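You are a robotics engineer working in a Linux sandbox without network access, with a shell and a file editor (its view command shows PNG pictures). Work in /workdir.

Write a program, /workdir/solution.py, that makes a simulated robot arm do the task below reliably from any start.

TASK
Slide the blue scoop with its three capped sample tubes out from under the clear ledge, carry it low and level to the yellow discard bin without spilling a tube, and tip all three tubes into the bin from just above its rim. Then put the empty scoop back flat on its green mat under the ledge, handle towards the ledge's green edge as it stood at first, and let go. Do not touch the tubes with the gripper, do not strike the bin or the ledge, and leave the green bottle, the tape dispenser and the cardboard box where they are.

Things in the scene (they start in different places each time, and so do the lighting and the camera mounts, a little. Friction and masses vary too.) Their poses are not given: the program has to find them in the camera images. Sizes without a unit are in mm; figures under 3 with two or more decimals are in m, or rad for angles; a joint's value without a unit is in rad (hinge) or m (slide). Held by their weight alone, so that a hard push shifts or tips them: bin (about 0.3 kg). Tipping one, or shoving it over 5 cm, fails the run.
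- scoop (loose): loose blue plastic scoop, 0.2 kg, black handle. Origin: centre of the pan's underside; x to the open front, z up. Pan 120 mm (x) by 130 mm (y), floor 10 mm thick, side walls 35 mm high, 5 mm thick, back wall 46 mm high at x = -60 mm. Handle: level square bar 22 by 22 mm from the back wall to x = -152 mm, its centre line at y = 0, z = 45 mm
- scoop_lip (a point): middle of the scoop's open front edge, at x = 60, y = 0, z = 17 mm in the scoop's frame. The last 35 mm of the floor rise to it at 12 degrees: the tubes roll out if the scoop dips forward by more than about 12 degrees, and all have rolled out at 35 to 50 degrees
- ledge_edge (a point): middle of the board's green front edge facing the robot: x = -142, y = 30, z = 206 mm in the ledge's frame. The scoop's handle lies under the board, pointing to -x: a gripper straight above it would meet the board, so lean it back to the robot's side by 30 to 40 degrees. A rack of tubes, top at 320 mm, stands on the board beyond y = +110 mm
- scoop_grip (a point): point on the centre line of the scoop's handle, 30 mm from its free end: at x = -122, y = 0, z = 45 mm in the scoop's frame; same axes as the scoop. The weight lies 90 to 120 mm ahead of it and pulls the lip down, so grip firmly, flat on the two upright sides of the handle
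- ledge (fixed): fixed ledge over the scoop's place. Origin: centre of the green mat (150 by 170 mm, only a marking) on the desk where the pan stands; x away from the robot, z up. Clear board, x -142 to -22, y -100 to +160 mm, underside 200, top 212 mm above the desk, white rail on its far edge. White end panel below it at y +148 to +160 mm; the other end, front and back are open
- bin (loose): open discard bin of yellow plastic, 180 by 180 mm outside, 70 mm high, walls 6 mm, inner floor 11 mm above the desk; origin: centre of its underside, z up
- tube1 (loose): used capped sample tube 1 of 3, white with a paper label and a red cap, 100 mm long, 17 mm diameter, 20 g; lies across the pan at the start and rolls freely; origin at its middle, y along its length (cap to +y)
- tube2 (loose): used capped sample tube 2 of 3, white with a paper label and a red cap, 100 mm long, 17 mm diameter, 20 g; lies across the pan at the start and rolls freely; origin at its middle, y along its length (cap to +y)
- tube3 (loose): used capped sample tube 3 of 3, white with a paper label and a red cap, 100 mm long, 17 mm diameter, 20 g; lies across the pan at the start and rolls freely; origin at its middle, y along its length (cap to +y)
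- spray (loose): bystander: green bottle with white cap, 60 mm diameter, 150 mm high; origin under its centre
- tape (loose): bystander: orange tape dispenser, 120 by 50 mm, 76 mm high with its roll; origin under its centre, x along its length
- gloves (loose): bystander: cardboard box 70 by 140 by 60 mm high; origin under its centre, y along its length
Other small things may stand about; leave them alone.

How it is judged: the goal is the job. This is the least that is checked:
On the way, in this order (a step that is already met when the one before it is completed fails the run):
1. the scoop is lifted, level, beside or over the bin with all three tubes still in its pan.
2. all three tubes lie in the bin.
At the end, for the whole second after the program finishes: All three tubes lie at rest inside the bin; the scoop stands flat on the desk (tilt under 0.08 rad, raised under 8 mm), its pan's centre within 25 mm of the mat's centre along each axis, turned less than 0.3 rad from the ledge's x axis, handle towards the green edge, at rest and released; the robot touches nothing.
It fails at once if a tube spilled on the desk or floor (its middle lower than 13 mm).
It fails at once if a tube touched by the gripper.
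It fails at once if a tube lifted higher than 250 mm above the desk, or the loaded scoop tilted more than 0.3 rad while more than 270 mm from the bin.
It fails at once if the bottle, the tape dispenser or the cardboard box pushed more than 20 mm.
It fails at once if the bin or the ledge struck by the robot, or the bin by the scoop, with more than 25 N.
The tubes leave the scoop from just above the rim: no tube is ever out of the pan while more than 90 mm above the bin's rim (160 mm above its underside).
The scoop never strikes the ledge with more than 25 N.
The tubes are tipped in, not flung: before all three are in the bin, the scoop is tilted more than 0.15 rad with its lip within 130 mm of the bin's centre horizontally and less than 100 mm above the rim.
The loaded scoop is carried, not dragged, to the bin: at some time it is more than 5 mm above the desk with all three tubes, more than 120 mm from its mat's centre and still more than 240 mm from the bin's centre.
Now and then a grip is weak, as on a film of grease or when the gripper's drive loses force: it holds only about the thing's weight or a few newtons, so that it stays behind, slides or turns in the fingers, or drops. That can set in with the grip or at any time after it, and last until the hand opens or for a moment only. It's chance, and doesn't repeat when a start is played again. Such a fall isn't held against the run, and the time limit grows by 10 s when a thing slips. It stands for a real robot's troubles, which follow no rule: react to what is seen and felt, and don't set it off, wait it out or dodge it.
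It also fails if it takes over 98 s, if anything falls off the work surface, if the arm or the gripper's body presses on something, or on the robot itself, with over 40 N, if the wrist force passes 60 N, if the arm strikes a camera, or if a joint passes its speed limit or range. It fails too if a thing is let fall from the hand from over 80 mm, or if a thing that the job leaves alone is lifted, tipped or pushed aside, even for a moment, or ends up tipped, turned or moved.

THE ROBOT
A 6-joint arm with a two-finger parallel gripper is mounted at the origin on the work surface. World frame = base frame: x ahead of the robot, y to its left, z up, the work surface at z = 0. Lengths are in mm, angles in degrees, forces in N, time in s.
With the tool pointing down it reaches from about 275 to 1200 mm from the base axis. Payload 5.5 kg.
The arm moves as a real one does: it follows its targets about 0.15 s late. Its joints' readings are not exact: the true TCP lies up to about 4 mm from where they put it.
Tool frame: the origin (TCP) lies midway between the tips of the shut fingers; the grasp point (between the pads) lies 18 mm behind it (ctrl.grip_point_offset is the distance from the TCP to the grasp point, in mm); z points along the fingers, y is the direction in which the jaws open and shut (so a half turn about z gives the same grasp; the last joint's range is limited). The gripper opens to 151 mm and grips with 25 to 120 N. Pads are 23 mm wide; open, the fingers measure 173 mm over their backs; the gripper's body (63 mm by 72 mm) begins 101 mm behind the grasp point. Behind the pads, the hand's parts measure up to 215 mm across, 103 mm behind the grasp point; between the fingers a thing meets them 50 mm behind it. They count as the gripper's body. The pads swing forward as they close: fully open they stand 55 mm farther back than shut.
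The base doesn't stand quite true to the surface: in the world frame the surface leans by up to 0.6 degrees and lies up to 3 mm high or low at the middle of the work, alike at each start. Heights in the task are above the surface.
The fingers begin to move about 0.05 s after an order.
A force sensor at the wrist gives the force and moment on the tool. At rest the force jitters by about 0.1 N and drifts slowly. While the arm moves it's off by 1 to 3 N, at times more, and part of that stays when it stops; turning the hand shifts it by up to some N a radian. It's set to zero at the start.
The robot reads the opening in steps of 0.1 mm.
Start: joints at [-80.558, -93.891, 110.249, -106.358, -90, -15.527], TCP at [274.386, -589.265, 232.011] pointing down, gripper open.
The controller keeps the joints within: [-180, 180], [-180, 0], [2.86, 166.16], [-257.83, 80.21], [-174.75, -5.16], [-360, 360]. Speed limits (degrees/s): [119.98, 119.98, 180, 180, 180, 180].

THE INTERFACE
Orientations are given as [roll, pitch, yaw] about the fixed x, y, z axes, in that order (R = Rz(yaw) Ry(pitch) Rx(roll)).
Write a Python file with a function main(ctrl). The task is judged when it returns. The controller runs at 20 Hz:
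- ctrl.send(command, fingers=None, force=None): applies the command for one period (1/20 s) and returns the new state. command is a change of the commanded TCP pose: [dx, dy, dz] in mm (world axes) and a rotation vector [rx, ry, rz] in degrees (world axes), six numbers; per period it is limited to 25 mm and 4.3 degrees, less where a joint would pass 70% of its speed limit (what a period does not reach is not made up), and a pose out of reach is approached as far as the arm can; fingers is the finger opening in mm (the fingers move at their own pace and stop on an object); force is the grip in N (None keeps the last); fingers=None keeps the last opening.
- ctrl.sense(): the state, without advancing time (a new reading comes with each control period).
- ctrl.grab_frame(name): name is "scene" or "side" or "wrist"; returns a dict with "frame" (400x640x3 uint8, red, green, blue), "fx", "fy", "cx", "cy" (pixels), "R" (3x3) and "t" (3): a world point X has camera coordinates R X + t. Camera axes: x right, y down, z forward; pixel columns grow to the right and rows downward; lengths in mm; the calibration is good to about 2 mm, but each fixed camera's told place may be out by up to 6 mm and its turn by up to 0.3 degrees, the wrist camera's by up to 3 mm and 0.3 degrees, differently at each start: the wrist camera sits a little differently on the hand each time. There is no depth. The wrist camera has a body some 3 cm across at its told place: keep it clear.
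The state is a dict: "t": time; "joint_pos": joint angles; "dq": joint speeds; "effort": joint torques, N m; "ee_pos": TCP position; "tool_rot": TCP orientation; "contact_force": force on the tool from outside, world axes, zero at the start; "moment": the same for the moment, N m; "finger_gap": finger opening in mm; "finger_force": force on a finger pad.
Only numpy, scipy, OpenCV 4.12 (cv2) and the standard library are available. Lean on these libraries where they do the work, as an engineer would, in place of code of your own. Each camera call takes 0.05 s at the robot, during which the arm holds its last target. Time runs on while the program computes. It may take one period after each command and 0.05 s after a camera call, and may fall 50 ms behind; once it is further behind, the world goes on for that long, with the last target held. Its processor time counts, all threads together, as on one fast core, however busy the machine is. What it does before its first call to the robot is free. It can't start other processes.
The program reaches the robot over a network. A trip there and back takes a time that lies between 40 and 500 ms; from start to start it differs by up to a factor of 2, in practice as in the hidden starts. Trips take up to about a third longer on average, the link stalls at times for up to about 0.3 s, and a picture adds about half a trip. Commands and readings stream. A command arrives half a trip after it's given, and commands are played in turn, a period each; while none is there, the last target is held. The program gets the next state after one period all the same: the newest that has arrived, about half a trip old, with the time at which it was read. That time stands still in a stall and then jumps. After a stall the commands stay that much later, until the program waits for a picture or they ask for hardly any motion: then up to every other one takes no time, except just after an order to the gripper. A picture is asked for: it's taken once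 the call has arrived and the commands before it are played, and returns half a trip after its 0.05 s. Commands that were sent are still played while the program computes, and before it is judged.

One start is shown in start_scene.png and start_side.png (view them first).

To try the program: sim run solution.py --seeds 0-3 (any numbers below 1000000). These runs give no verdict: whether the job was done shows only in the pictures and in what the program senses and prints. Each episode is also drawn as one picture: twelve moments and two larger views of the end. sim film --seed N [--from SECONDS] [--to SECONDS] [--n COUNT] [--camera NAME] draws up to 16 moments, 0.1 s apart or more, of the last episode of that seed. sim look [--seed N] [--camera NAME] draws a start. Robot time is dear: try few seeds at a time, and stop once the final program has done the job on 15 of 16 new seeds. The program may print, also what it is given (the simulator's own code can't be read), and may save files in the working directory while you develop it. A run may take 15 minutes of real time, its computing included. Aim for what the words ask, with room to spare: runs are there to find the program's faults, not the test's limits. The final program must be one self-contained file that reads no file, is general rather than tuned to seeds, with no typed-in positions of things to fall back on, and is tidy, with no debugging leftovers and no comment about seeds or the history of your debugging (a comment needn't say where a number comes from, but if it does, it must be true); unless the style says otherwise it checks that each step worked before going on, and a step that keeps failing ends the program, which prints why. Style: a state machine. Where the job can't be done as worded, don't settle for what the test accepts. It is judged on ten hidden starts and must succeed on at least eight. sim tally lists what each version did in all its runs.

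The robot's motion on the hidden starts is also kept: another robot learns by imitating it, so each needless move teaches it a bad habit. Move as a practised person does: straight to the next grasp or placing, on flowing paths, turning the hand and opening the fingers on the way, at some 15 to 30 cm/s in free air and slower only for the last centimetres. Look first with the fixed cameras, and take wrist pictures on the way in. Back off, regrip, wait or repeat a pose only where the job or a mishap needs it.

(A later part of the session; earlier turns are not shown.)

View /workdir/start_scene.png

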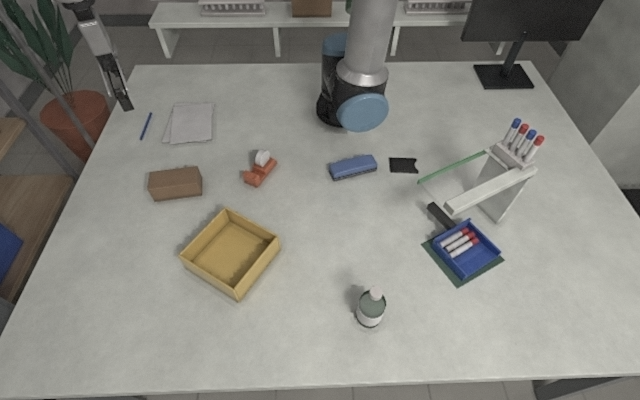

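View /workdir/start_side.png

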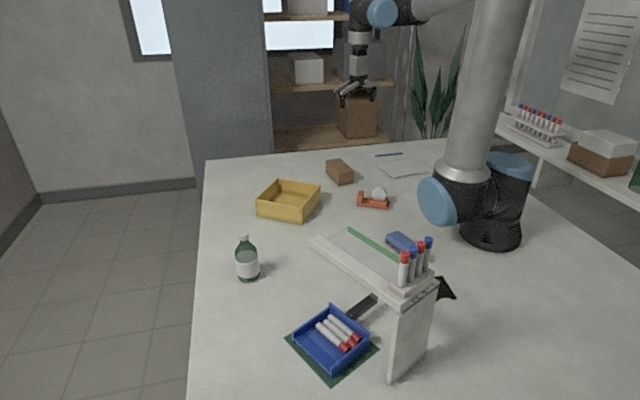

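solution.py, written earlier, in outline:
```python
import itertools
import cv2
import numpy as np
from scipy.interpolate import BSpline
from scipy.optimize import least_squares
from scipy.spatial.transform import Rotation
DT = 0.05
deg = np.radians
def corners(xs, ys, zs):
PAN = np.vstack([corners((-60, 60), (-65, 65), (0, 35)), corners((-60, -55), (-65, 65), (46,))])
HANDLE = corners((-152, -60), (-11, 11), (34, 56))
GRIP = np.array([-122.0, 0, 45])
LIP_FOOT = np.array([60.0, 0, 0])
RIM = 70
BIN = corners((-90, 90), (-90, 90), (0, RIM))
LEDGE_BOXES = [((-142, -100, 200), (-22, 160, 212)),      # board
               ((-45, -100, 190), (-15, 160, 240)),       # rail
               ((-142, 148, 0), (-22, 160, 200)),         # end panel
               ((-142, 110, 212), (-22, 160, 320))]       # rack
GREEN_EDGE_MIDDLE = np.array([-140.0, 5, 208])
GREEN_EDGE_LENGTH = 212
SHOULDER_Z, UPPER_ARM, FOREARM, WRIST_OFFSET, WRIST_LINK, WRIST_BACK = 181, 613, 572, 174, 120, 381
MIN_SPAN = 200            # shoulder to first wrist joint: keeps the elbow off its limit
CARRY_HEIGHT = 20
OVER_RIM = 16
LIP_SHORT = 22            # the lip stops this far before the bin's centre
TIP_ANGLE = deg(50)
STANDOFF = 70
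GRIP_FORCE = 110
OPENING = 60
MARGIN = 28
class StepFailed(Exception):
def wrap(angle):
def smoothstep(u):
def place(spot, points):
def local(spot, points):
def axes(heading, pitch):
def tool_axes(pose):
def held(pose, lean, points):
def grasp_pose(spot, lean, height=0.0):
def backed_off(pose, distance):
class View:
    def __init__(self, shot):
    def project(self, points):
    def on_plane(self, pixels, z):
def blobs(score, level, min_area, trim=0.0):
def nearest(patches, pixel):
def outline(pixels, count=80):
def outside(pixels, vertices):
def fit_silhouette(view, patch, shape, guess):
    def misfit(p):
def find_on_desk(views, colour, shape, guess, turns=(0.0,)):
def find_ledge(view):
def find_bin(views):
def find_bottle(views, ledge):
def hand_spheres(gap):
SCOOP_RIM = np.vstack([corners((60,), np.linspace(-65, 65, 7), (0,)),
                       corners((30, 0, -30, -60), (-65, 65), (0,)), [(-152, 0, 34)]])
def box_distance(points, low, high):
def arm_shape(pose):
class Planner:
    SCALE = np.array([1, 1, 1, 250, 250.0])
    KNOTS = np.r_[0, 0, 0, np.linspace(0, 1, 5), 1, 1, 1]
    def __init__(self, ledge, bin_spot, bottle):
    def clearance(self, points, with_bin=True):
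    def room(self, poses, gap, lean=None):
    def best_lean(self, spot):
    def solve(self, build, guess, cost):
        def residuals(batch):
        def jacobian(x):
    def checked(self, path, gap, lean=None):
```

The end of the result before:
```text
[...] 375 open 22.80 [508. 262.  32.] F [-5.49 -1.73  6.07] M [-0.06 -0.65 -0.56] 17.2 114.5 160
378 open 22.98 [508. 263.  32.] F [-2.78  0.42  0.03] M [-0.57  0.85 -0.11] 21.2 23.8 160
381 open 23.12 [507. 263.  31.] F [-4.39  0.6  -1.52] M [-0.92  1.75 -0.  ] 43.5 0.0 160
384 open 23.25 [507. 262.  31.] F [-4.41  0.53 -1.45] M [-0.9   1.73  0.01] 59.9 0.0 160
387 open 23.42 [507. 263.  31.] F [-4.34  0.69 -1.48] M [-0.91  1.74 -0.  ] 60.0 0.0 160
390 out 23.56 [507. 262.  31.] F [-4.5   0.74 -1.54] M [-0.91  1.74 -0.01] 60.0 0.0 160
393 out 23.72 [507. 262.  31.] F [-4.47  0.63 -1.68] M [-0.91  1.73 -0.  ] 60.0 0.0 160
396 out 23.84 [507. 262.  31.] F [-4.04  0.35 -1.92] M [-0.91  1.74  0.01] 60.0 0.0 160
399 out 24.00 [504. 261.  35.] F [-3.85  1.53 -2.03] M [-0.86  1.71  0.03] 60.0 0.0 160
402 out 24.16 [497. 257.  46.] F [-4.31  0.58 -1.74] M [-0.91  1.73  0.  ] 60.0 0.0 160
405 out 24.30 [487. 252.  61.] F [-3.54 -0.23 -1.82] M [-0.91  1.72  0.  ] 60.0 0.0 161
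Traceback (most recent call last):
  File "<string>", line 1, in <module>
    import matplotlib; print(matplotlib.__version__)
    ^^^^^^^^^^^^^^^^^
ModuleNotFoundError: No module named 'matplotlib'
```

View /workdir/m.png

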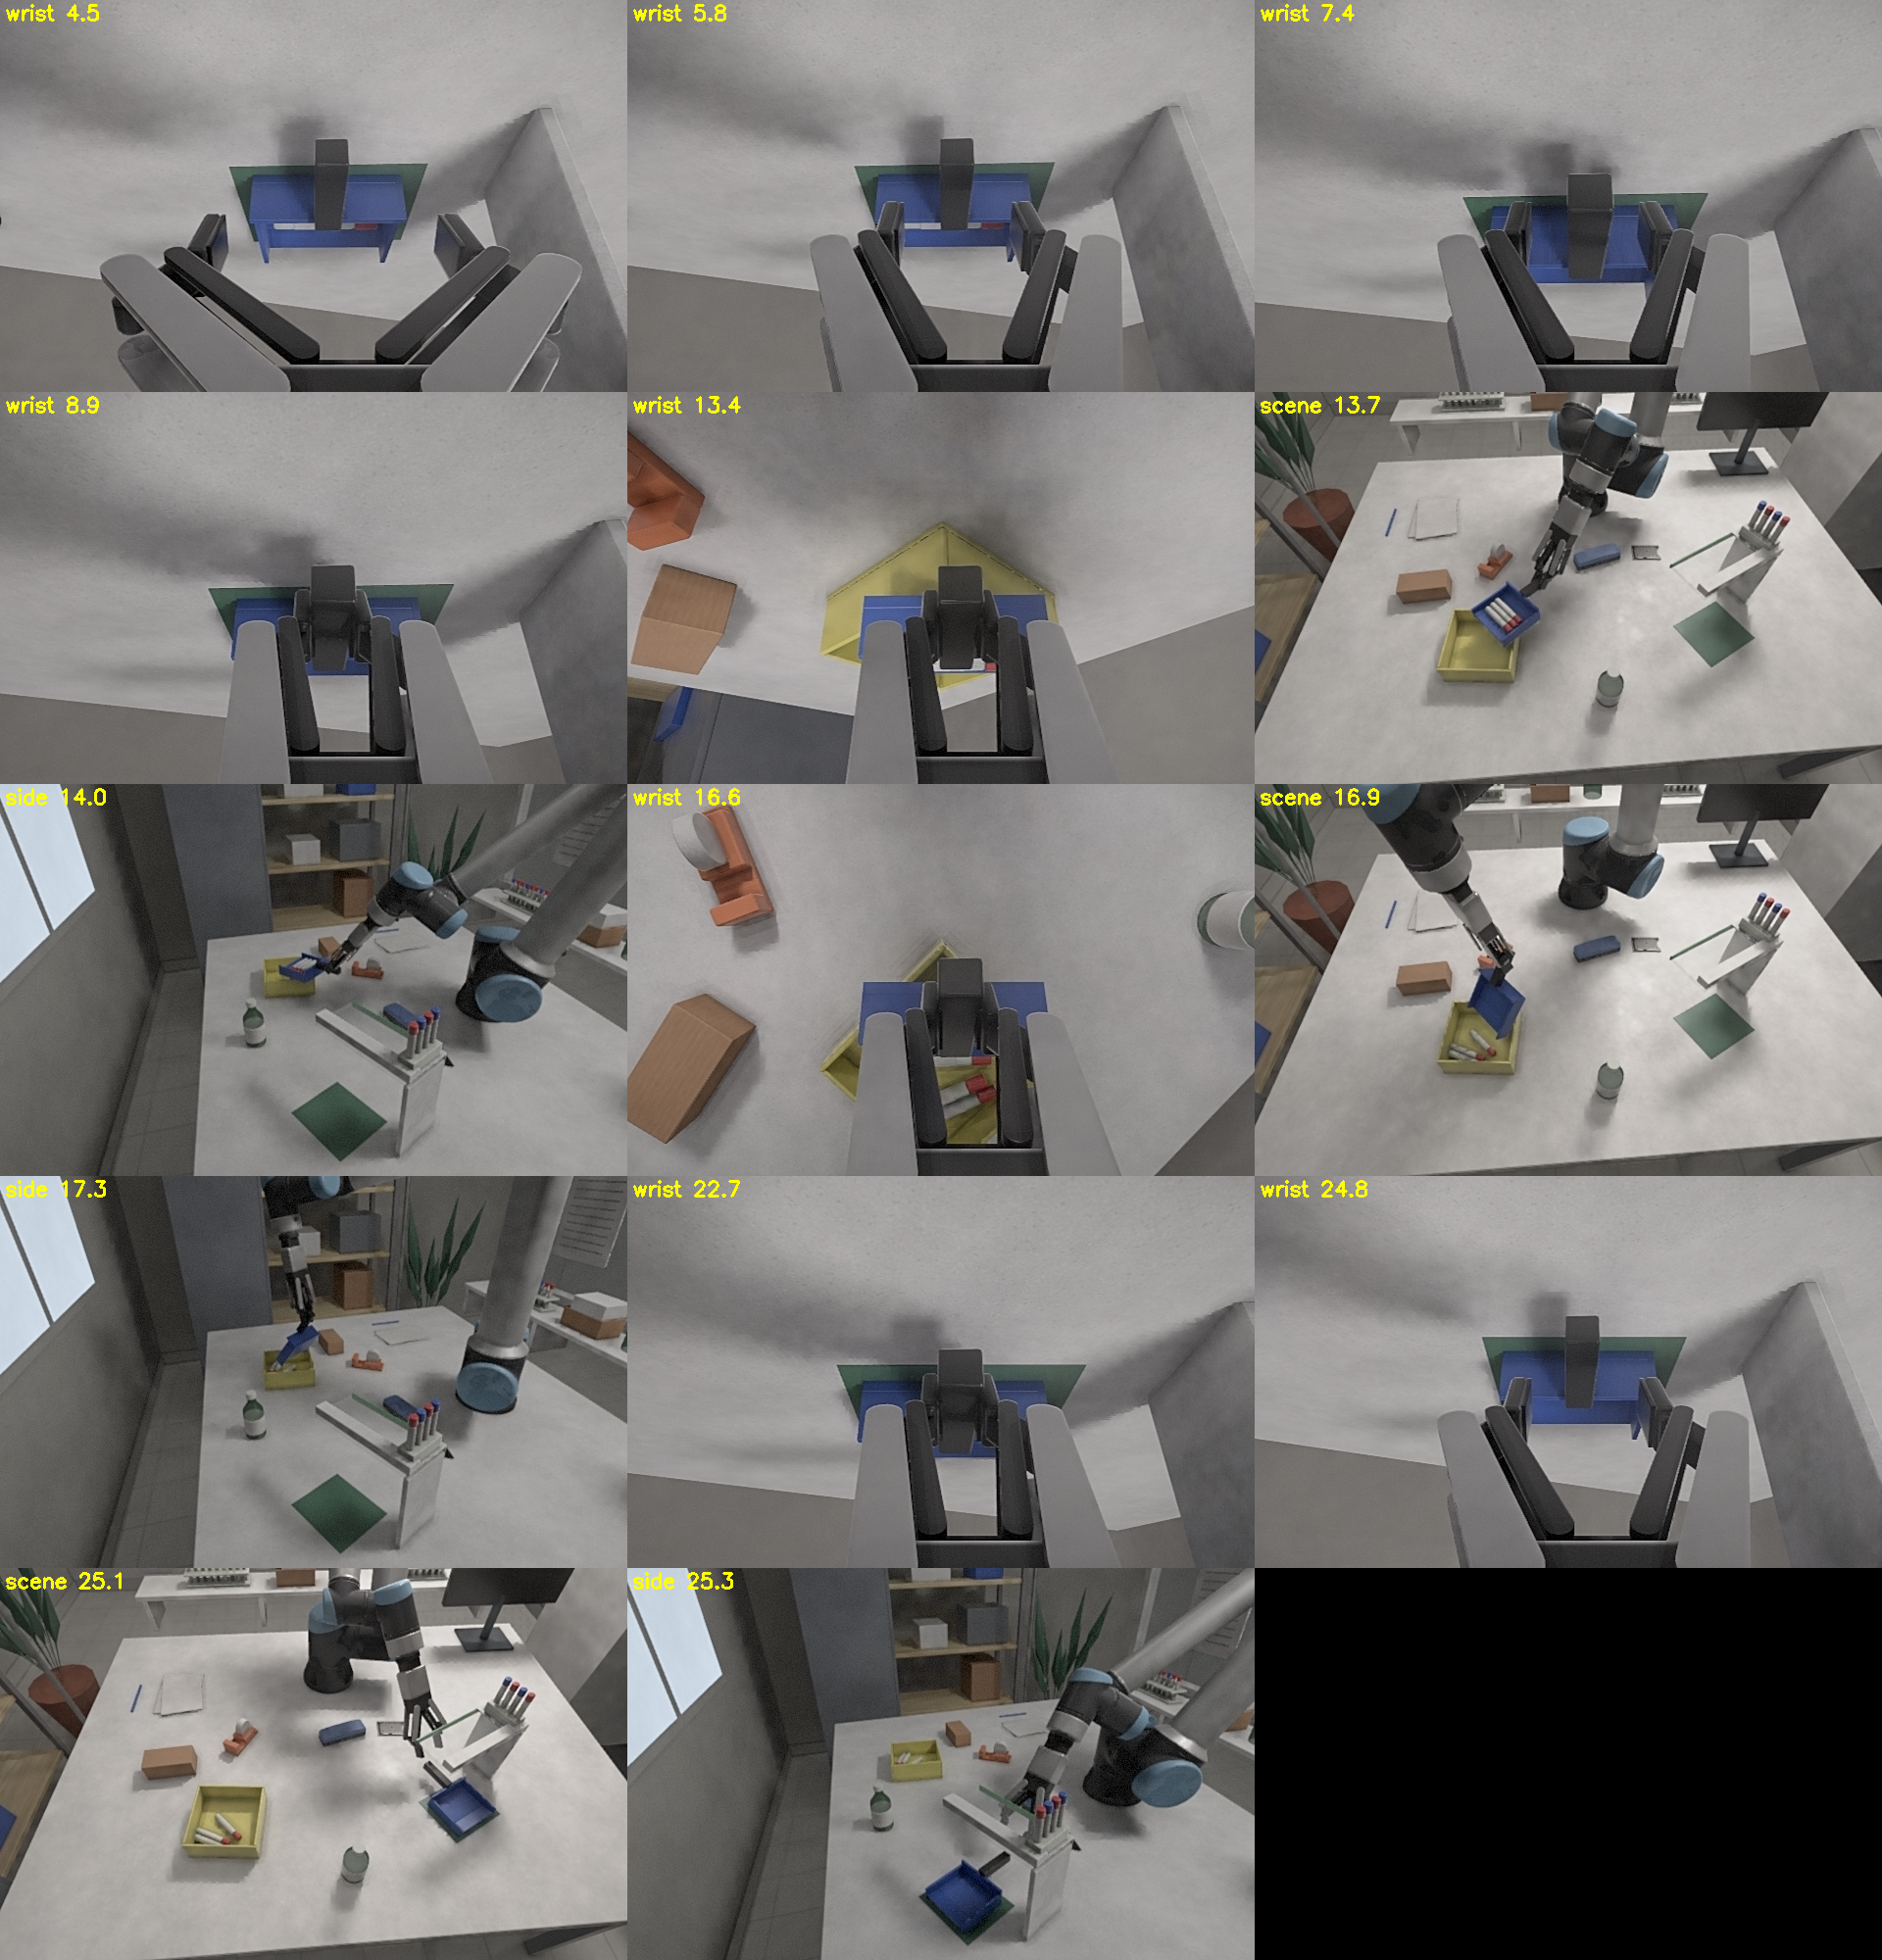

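```bash
cd /workdir; cat > an1.py <<'E'
import pickle,sys
from solution import *
np.set_printoptions(precision=3,suppress=True,linewidth=200)
rows,pics=pickle.load(open(sys.argv[1],'rb'))
tags=np.array([r[0] for r in rows]); S=[r[4] for r in rows]
t=np.array([s['t'] for s in S]); keep=np.r_[True,np.diff(t)>1e-6]; S=[s for s,k in zip(S,keep) if k]; tags=tags[keep]; t=t[keep]
R=Rotation.from_euler('xyz',[s['tool_rot'] for s in S],degrees=True).as_matrix(); P=np.array([s['ee_pos'] for s in S])
My=np.array([s['moment']@r[:,1] for s,r in zip(S,R)]); sl=-R[:,2,0]
def acc(p):
    v=np.diff(p,axis=0)/np.diff(t)[:,None]; a=np.diff(v,axis=0)/((t[2:]-t[:-2])/2)[:,None]; return np.vstack([a[:1]*0,a,a[:1]*0])
ax=lambda d:(acc(P-d*R[:,:,2])*R[:,:,0]).sum(1)/9810
ld=np.isin(tags,['carry'])&(P[:,2]>48); em=np.isin(tags,['untip','back'])&(P[:,2]>48); fr=np.isin(tags,['reach','narrow','in','out'])
cl=R[:,2,2]*-1
for nm,m in(('free',fr),('load',ld),('empty',em)):
    A=np.c_[sl,ax(0),ax(400)] if nm!='empty' else np.c_[sl,ax(0),ax(400),cl]
    c=np.linalg.lstsq(A[m],My[m],rcond=None)[0]; print(nm,c,(My-A@c)[m].std(),np.abs(My-A@c)[m].max(),(My-A[:,0]*c[0])[m].std())
print(np.diff(t)[150:190])
for i in range(140,len(t)-30,2): print(tags[i],'%.2f %.2f  %.2f'%(t[i],My[i]-3.24*sl[i],My[i]-3.24*sl[i]+4.2*ax(120)[i]),end=' | ' if i%8 else '\n')
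W=[p[3]['frame'] for p in pics if p[0]=='wrist']
cv2.imwrite('m.png',np.vstack([np.hstack([cv2.resize(w[150:320,220:460,::-1],None,fx=3,fy=3,interpolation=cv2.INTER_CUBIC) for w in W[i:i+2]]) for i in (3,5)]))
E
python3 an1.py data/run_453420472_43105.pkl
```

View /workdir/m.png

```text
free [ 3.238 -1.623 -1.56 ] 0.011563624734062188 0.0553431868386447 0.043660043635033535
load [ 4.95  -1.286 -3.916] 0.023588755003163202 0.06932952669120862 0.06644072751304166
empty [ 4.41  -2.584 -1.52   0.137] 0.023475200686395272 0.08986252654833699 0.12466445060792038
[0.067 0.025 0.05  0.067 0.033 0.05  0.067 0.058 0.033 0.058 0.05  0.05  0.05  0.058 0.05  0.042 0.033 0.05  0.017 0.05  0.075 0.025 0.092 0.058 0.042 0.058 0.05  0.058 0.042 0.058 0.05  0.025 0.042
 0.05  0.067 0.05  0.042 0.033 0.075 0.058]
close 8.50 -0.74  -0.73 | close 8.62 -0.73  -0.73 | carry 9.08 -0.74  -0.73
carry 9.19 -0.74  -0.74 | carry 9.29 -0.88  -0.88 | carry 9.39 0.57  0.52 | carry 9.48 1.11  1.04
carry 9.60 0.96  1.00 | carry 9.68 0.89  1.00 | carry 9.81 0.98  1.05 | carry 9.90 1.01  1.02
carry 10.00 1.02  1.01 | carry 10.11 1.02  1.02 | carry 10.20 1.02  1.01 | carry 10.28 1.02  1.07
carry 10.35 1.03  1.04 | carry 10.45 1.02  1.03 | carry 10.60 1.02  1.03 | carry 10.70 1.02  1.03
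carry 10.81 1.03  1.03 | carry 10.91 1.04  1.04 | carry 10.98 1.03  1.03 | carry 11.07 1.03  1.04
carry 11.19 1.03  1.03 | carry 11.27 1.04  1.04 | carry 11.40 1.10  1.05 | carry 11.49 1.27  1.11
carry 11.61 1.18  1.08 | carry 11.70 1.11  1.03 | carry 11.80 1.04  1.04 | carry 11.88 0.97  1.05
carry 11.99 0.87  1.00 | carry 12.11 1.01  1.01 | carry 12.21 1.06  1.05 | carry 12.31 1.05  1.05
carry 12.44 1.03  1.05 | carry 12.56 0.96  1.03 | w 12.63 0.95  1.07 | w 12.74 0.95  1.05
w 12.82 0.99  1.04 | w 12.96 1.03  1.05 | w 13.03 1.04  1.04 | tip 14.03 1.04  1.05
tip 14.16 1.05  1.05 | tip 14.25 1.09  1.04 | tip 14.32 1.14  1.04 | tip 14.47 1.25  1.05
tip 14.56 1.20  1.01 | tip 14.61 1.11  0.98 | tip 14.75 0.93  0.96 | tip 14.87 0.97  0.90
tip 14.96 0.85  0.77 | tip 15.06 0.68  0.64 | tip 15.14 0.59  0.56 | tip 15.25 0.65  0.63
tip 15.36 0.57  0.55 | tip 15.45 0.26  0.24 | tip 15.53 0.21  0.20 | tip 15.64 0.13  0.12
tip 15.77 -0.02  0.01 | tip 15.86 -0.18  -0.05 | w 15.94 -0.26  -0.07 | w 16.07 -0.26  -0.11
w 16.15 -0.20  -0.12 | w 16.26 -0.14  -0.13 | w 16.35 -0.14  -0.14 | untip 17.44 -0.12  -0.12
untip 17.52 -0.12  -0.11 | untip 17.62 -0.16  -0.10 | untip 17.73 -0.31  -0.14 | untip 17.82 -0.43  -0.15
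untip 17.95 -0.29  -0.02 | untip 18.04 -0.06  0.04 | untip 18.14 0.17  0.15 | untip 18.23 0.42  0.31
untip 18.34 0.40  0.39 | untip 18.43 0.54  0.48 | untip 18.52 0.65  0.56 | untip 18.63 1.00  0.70
back 18.73 1.08  0.74 | back 18.83 1.03  0.79 | back 18.95 0.89  0.74 | back 19.01 0.86  0.83
back 19.12 0.75  0.77 | back 19.23 0.68  0.80 | back 19.34 0.72  0.82 | back 19.44 0.78  0.81
back 19.51 0.81  0.80 | back 19.63 0.82  0.82 | back 19.74 0.79  0.81 | back 19.83 0.63  0.80
back 19.94 0.70  0.80 | back 20.04 0.80  0.82 | back 20.14 0.86  0.82 | back 20.25 1.06  0.83
back 20.35 0.93  0.81 | back 20.44 0.85  0.83 | back 20.52 0.83  0.82 | back 20.65 0.82  0.82
back 20.74 0.82  0.82 | back 20.84 0.81  0.83 | back 20.92 0.82  0.84 | back 21.00 0.80  0.81
back 21.13 0.80  0.81 | back 21.23 0.81  0.82 | back 21.34 0.80  0.82 | back 21.44 0.81  0.82
back 21.54 0.81  0.81 | back 21.62 0.82  0.82 | back 21.73 0.81  0.80 | back 21.85 0.72  0.78
back 21.93 0.71  0.82 | back 22.02 0.75  0.78 | back 22.13 -0.70  -0.69 | w 22.23 -1.77  -1.78
w 22.33 -2.37  -2.38 | w 22.43 -2.62  -2.62 | open 22.80 -2.50  -2.50 | open 22.91 -2.50  -2.50
```

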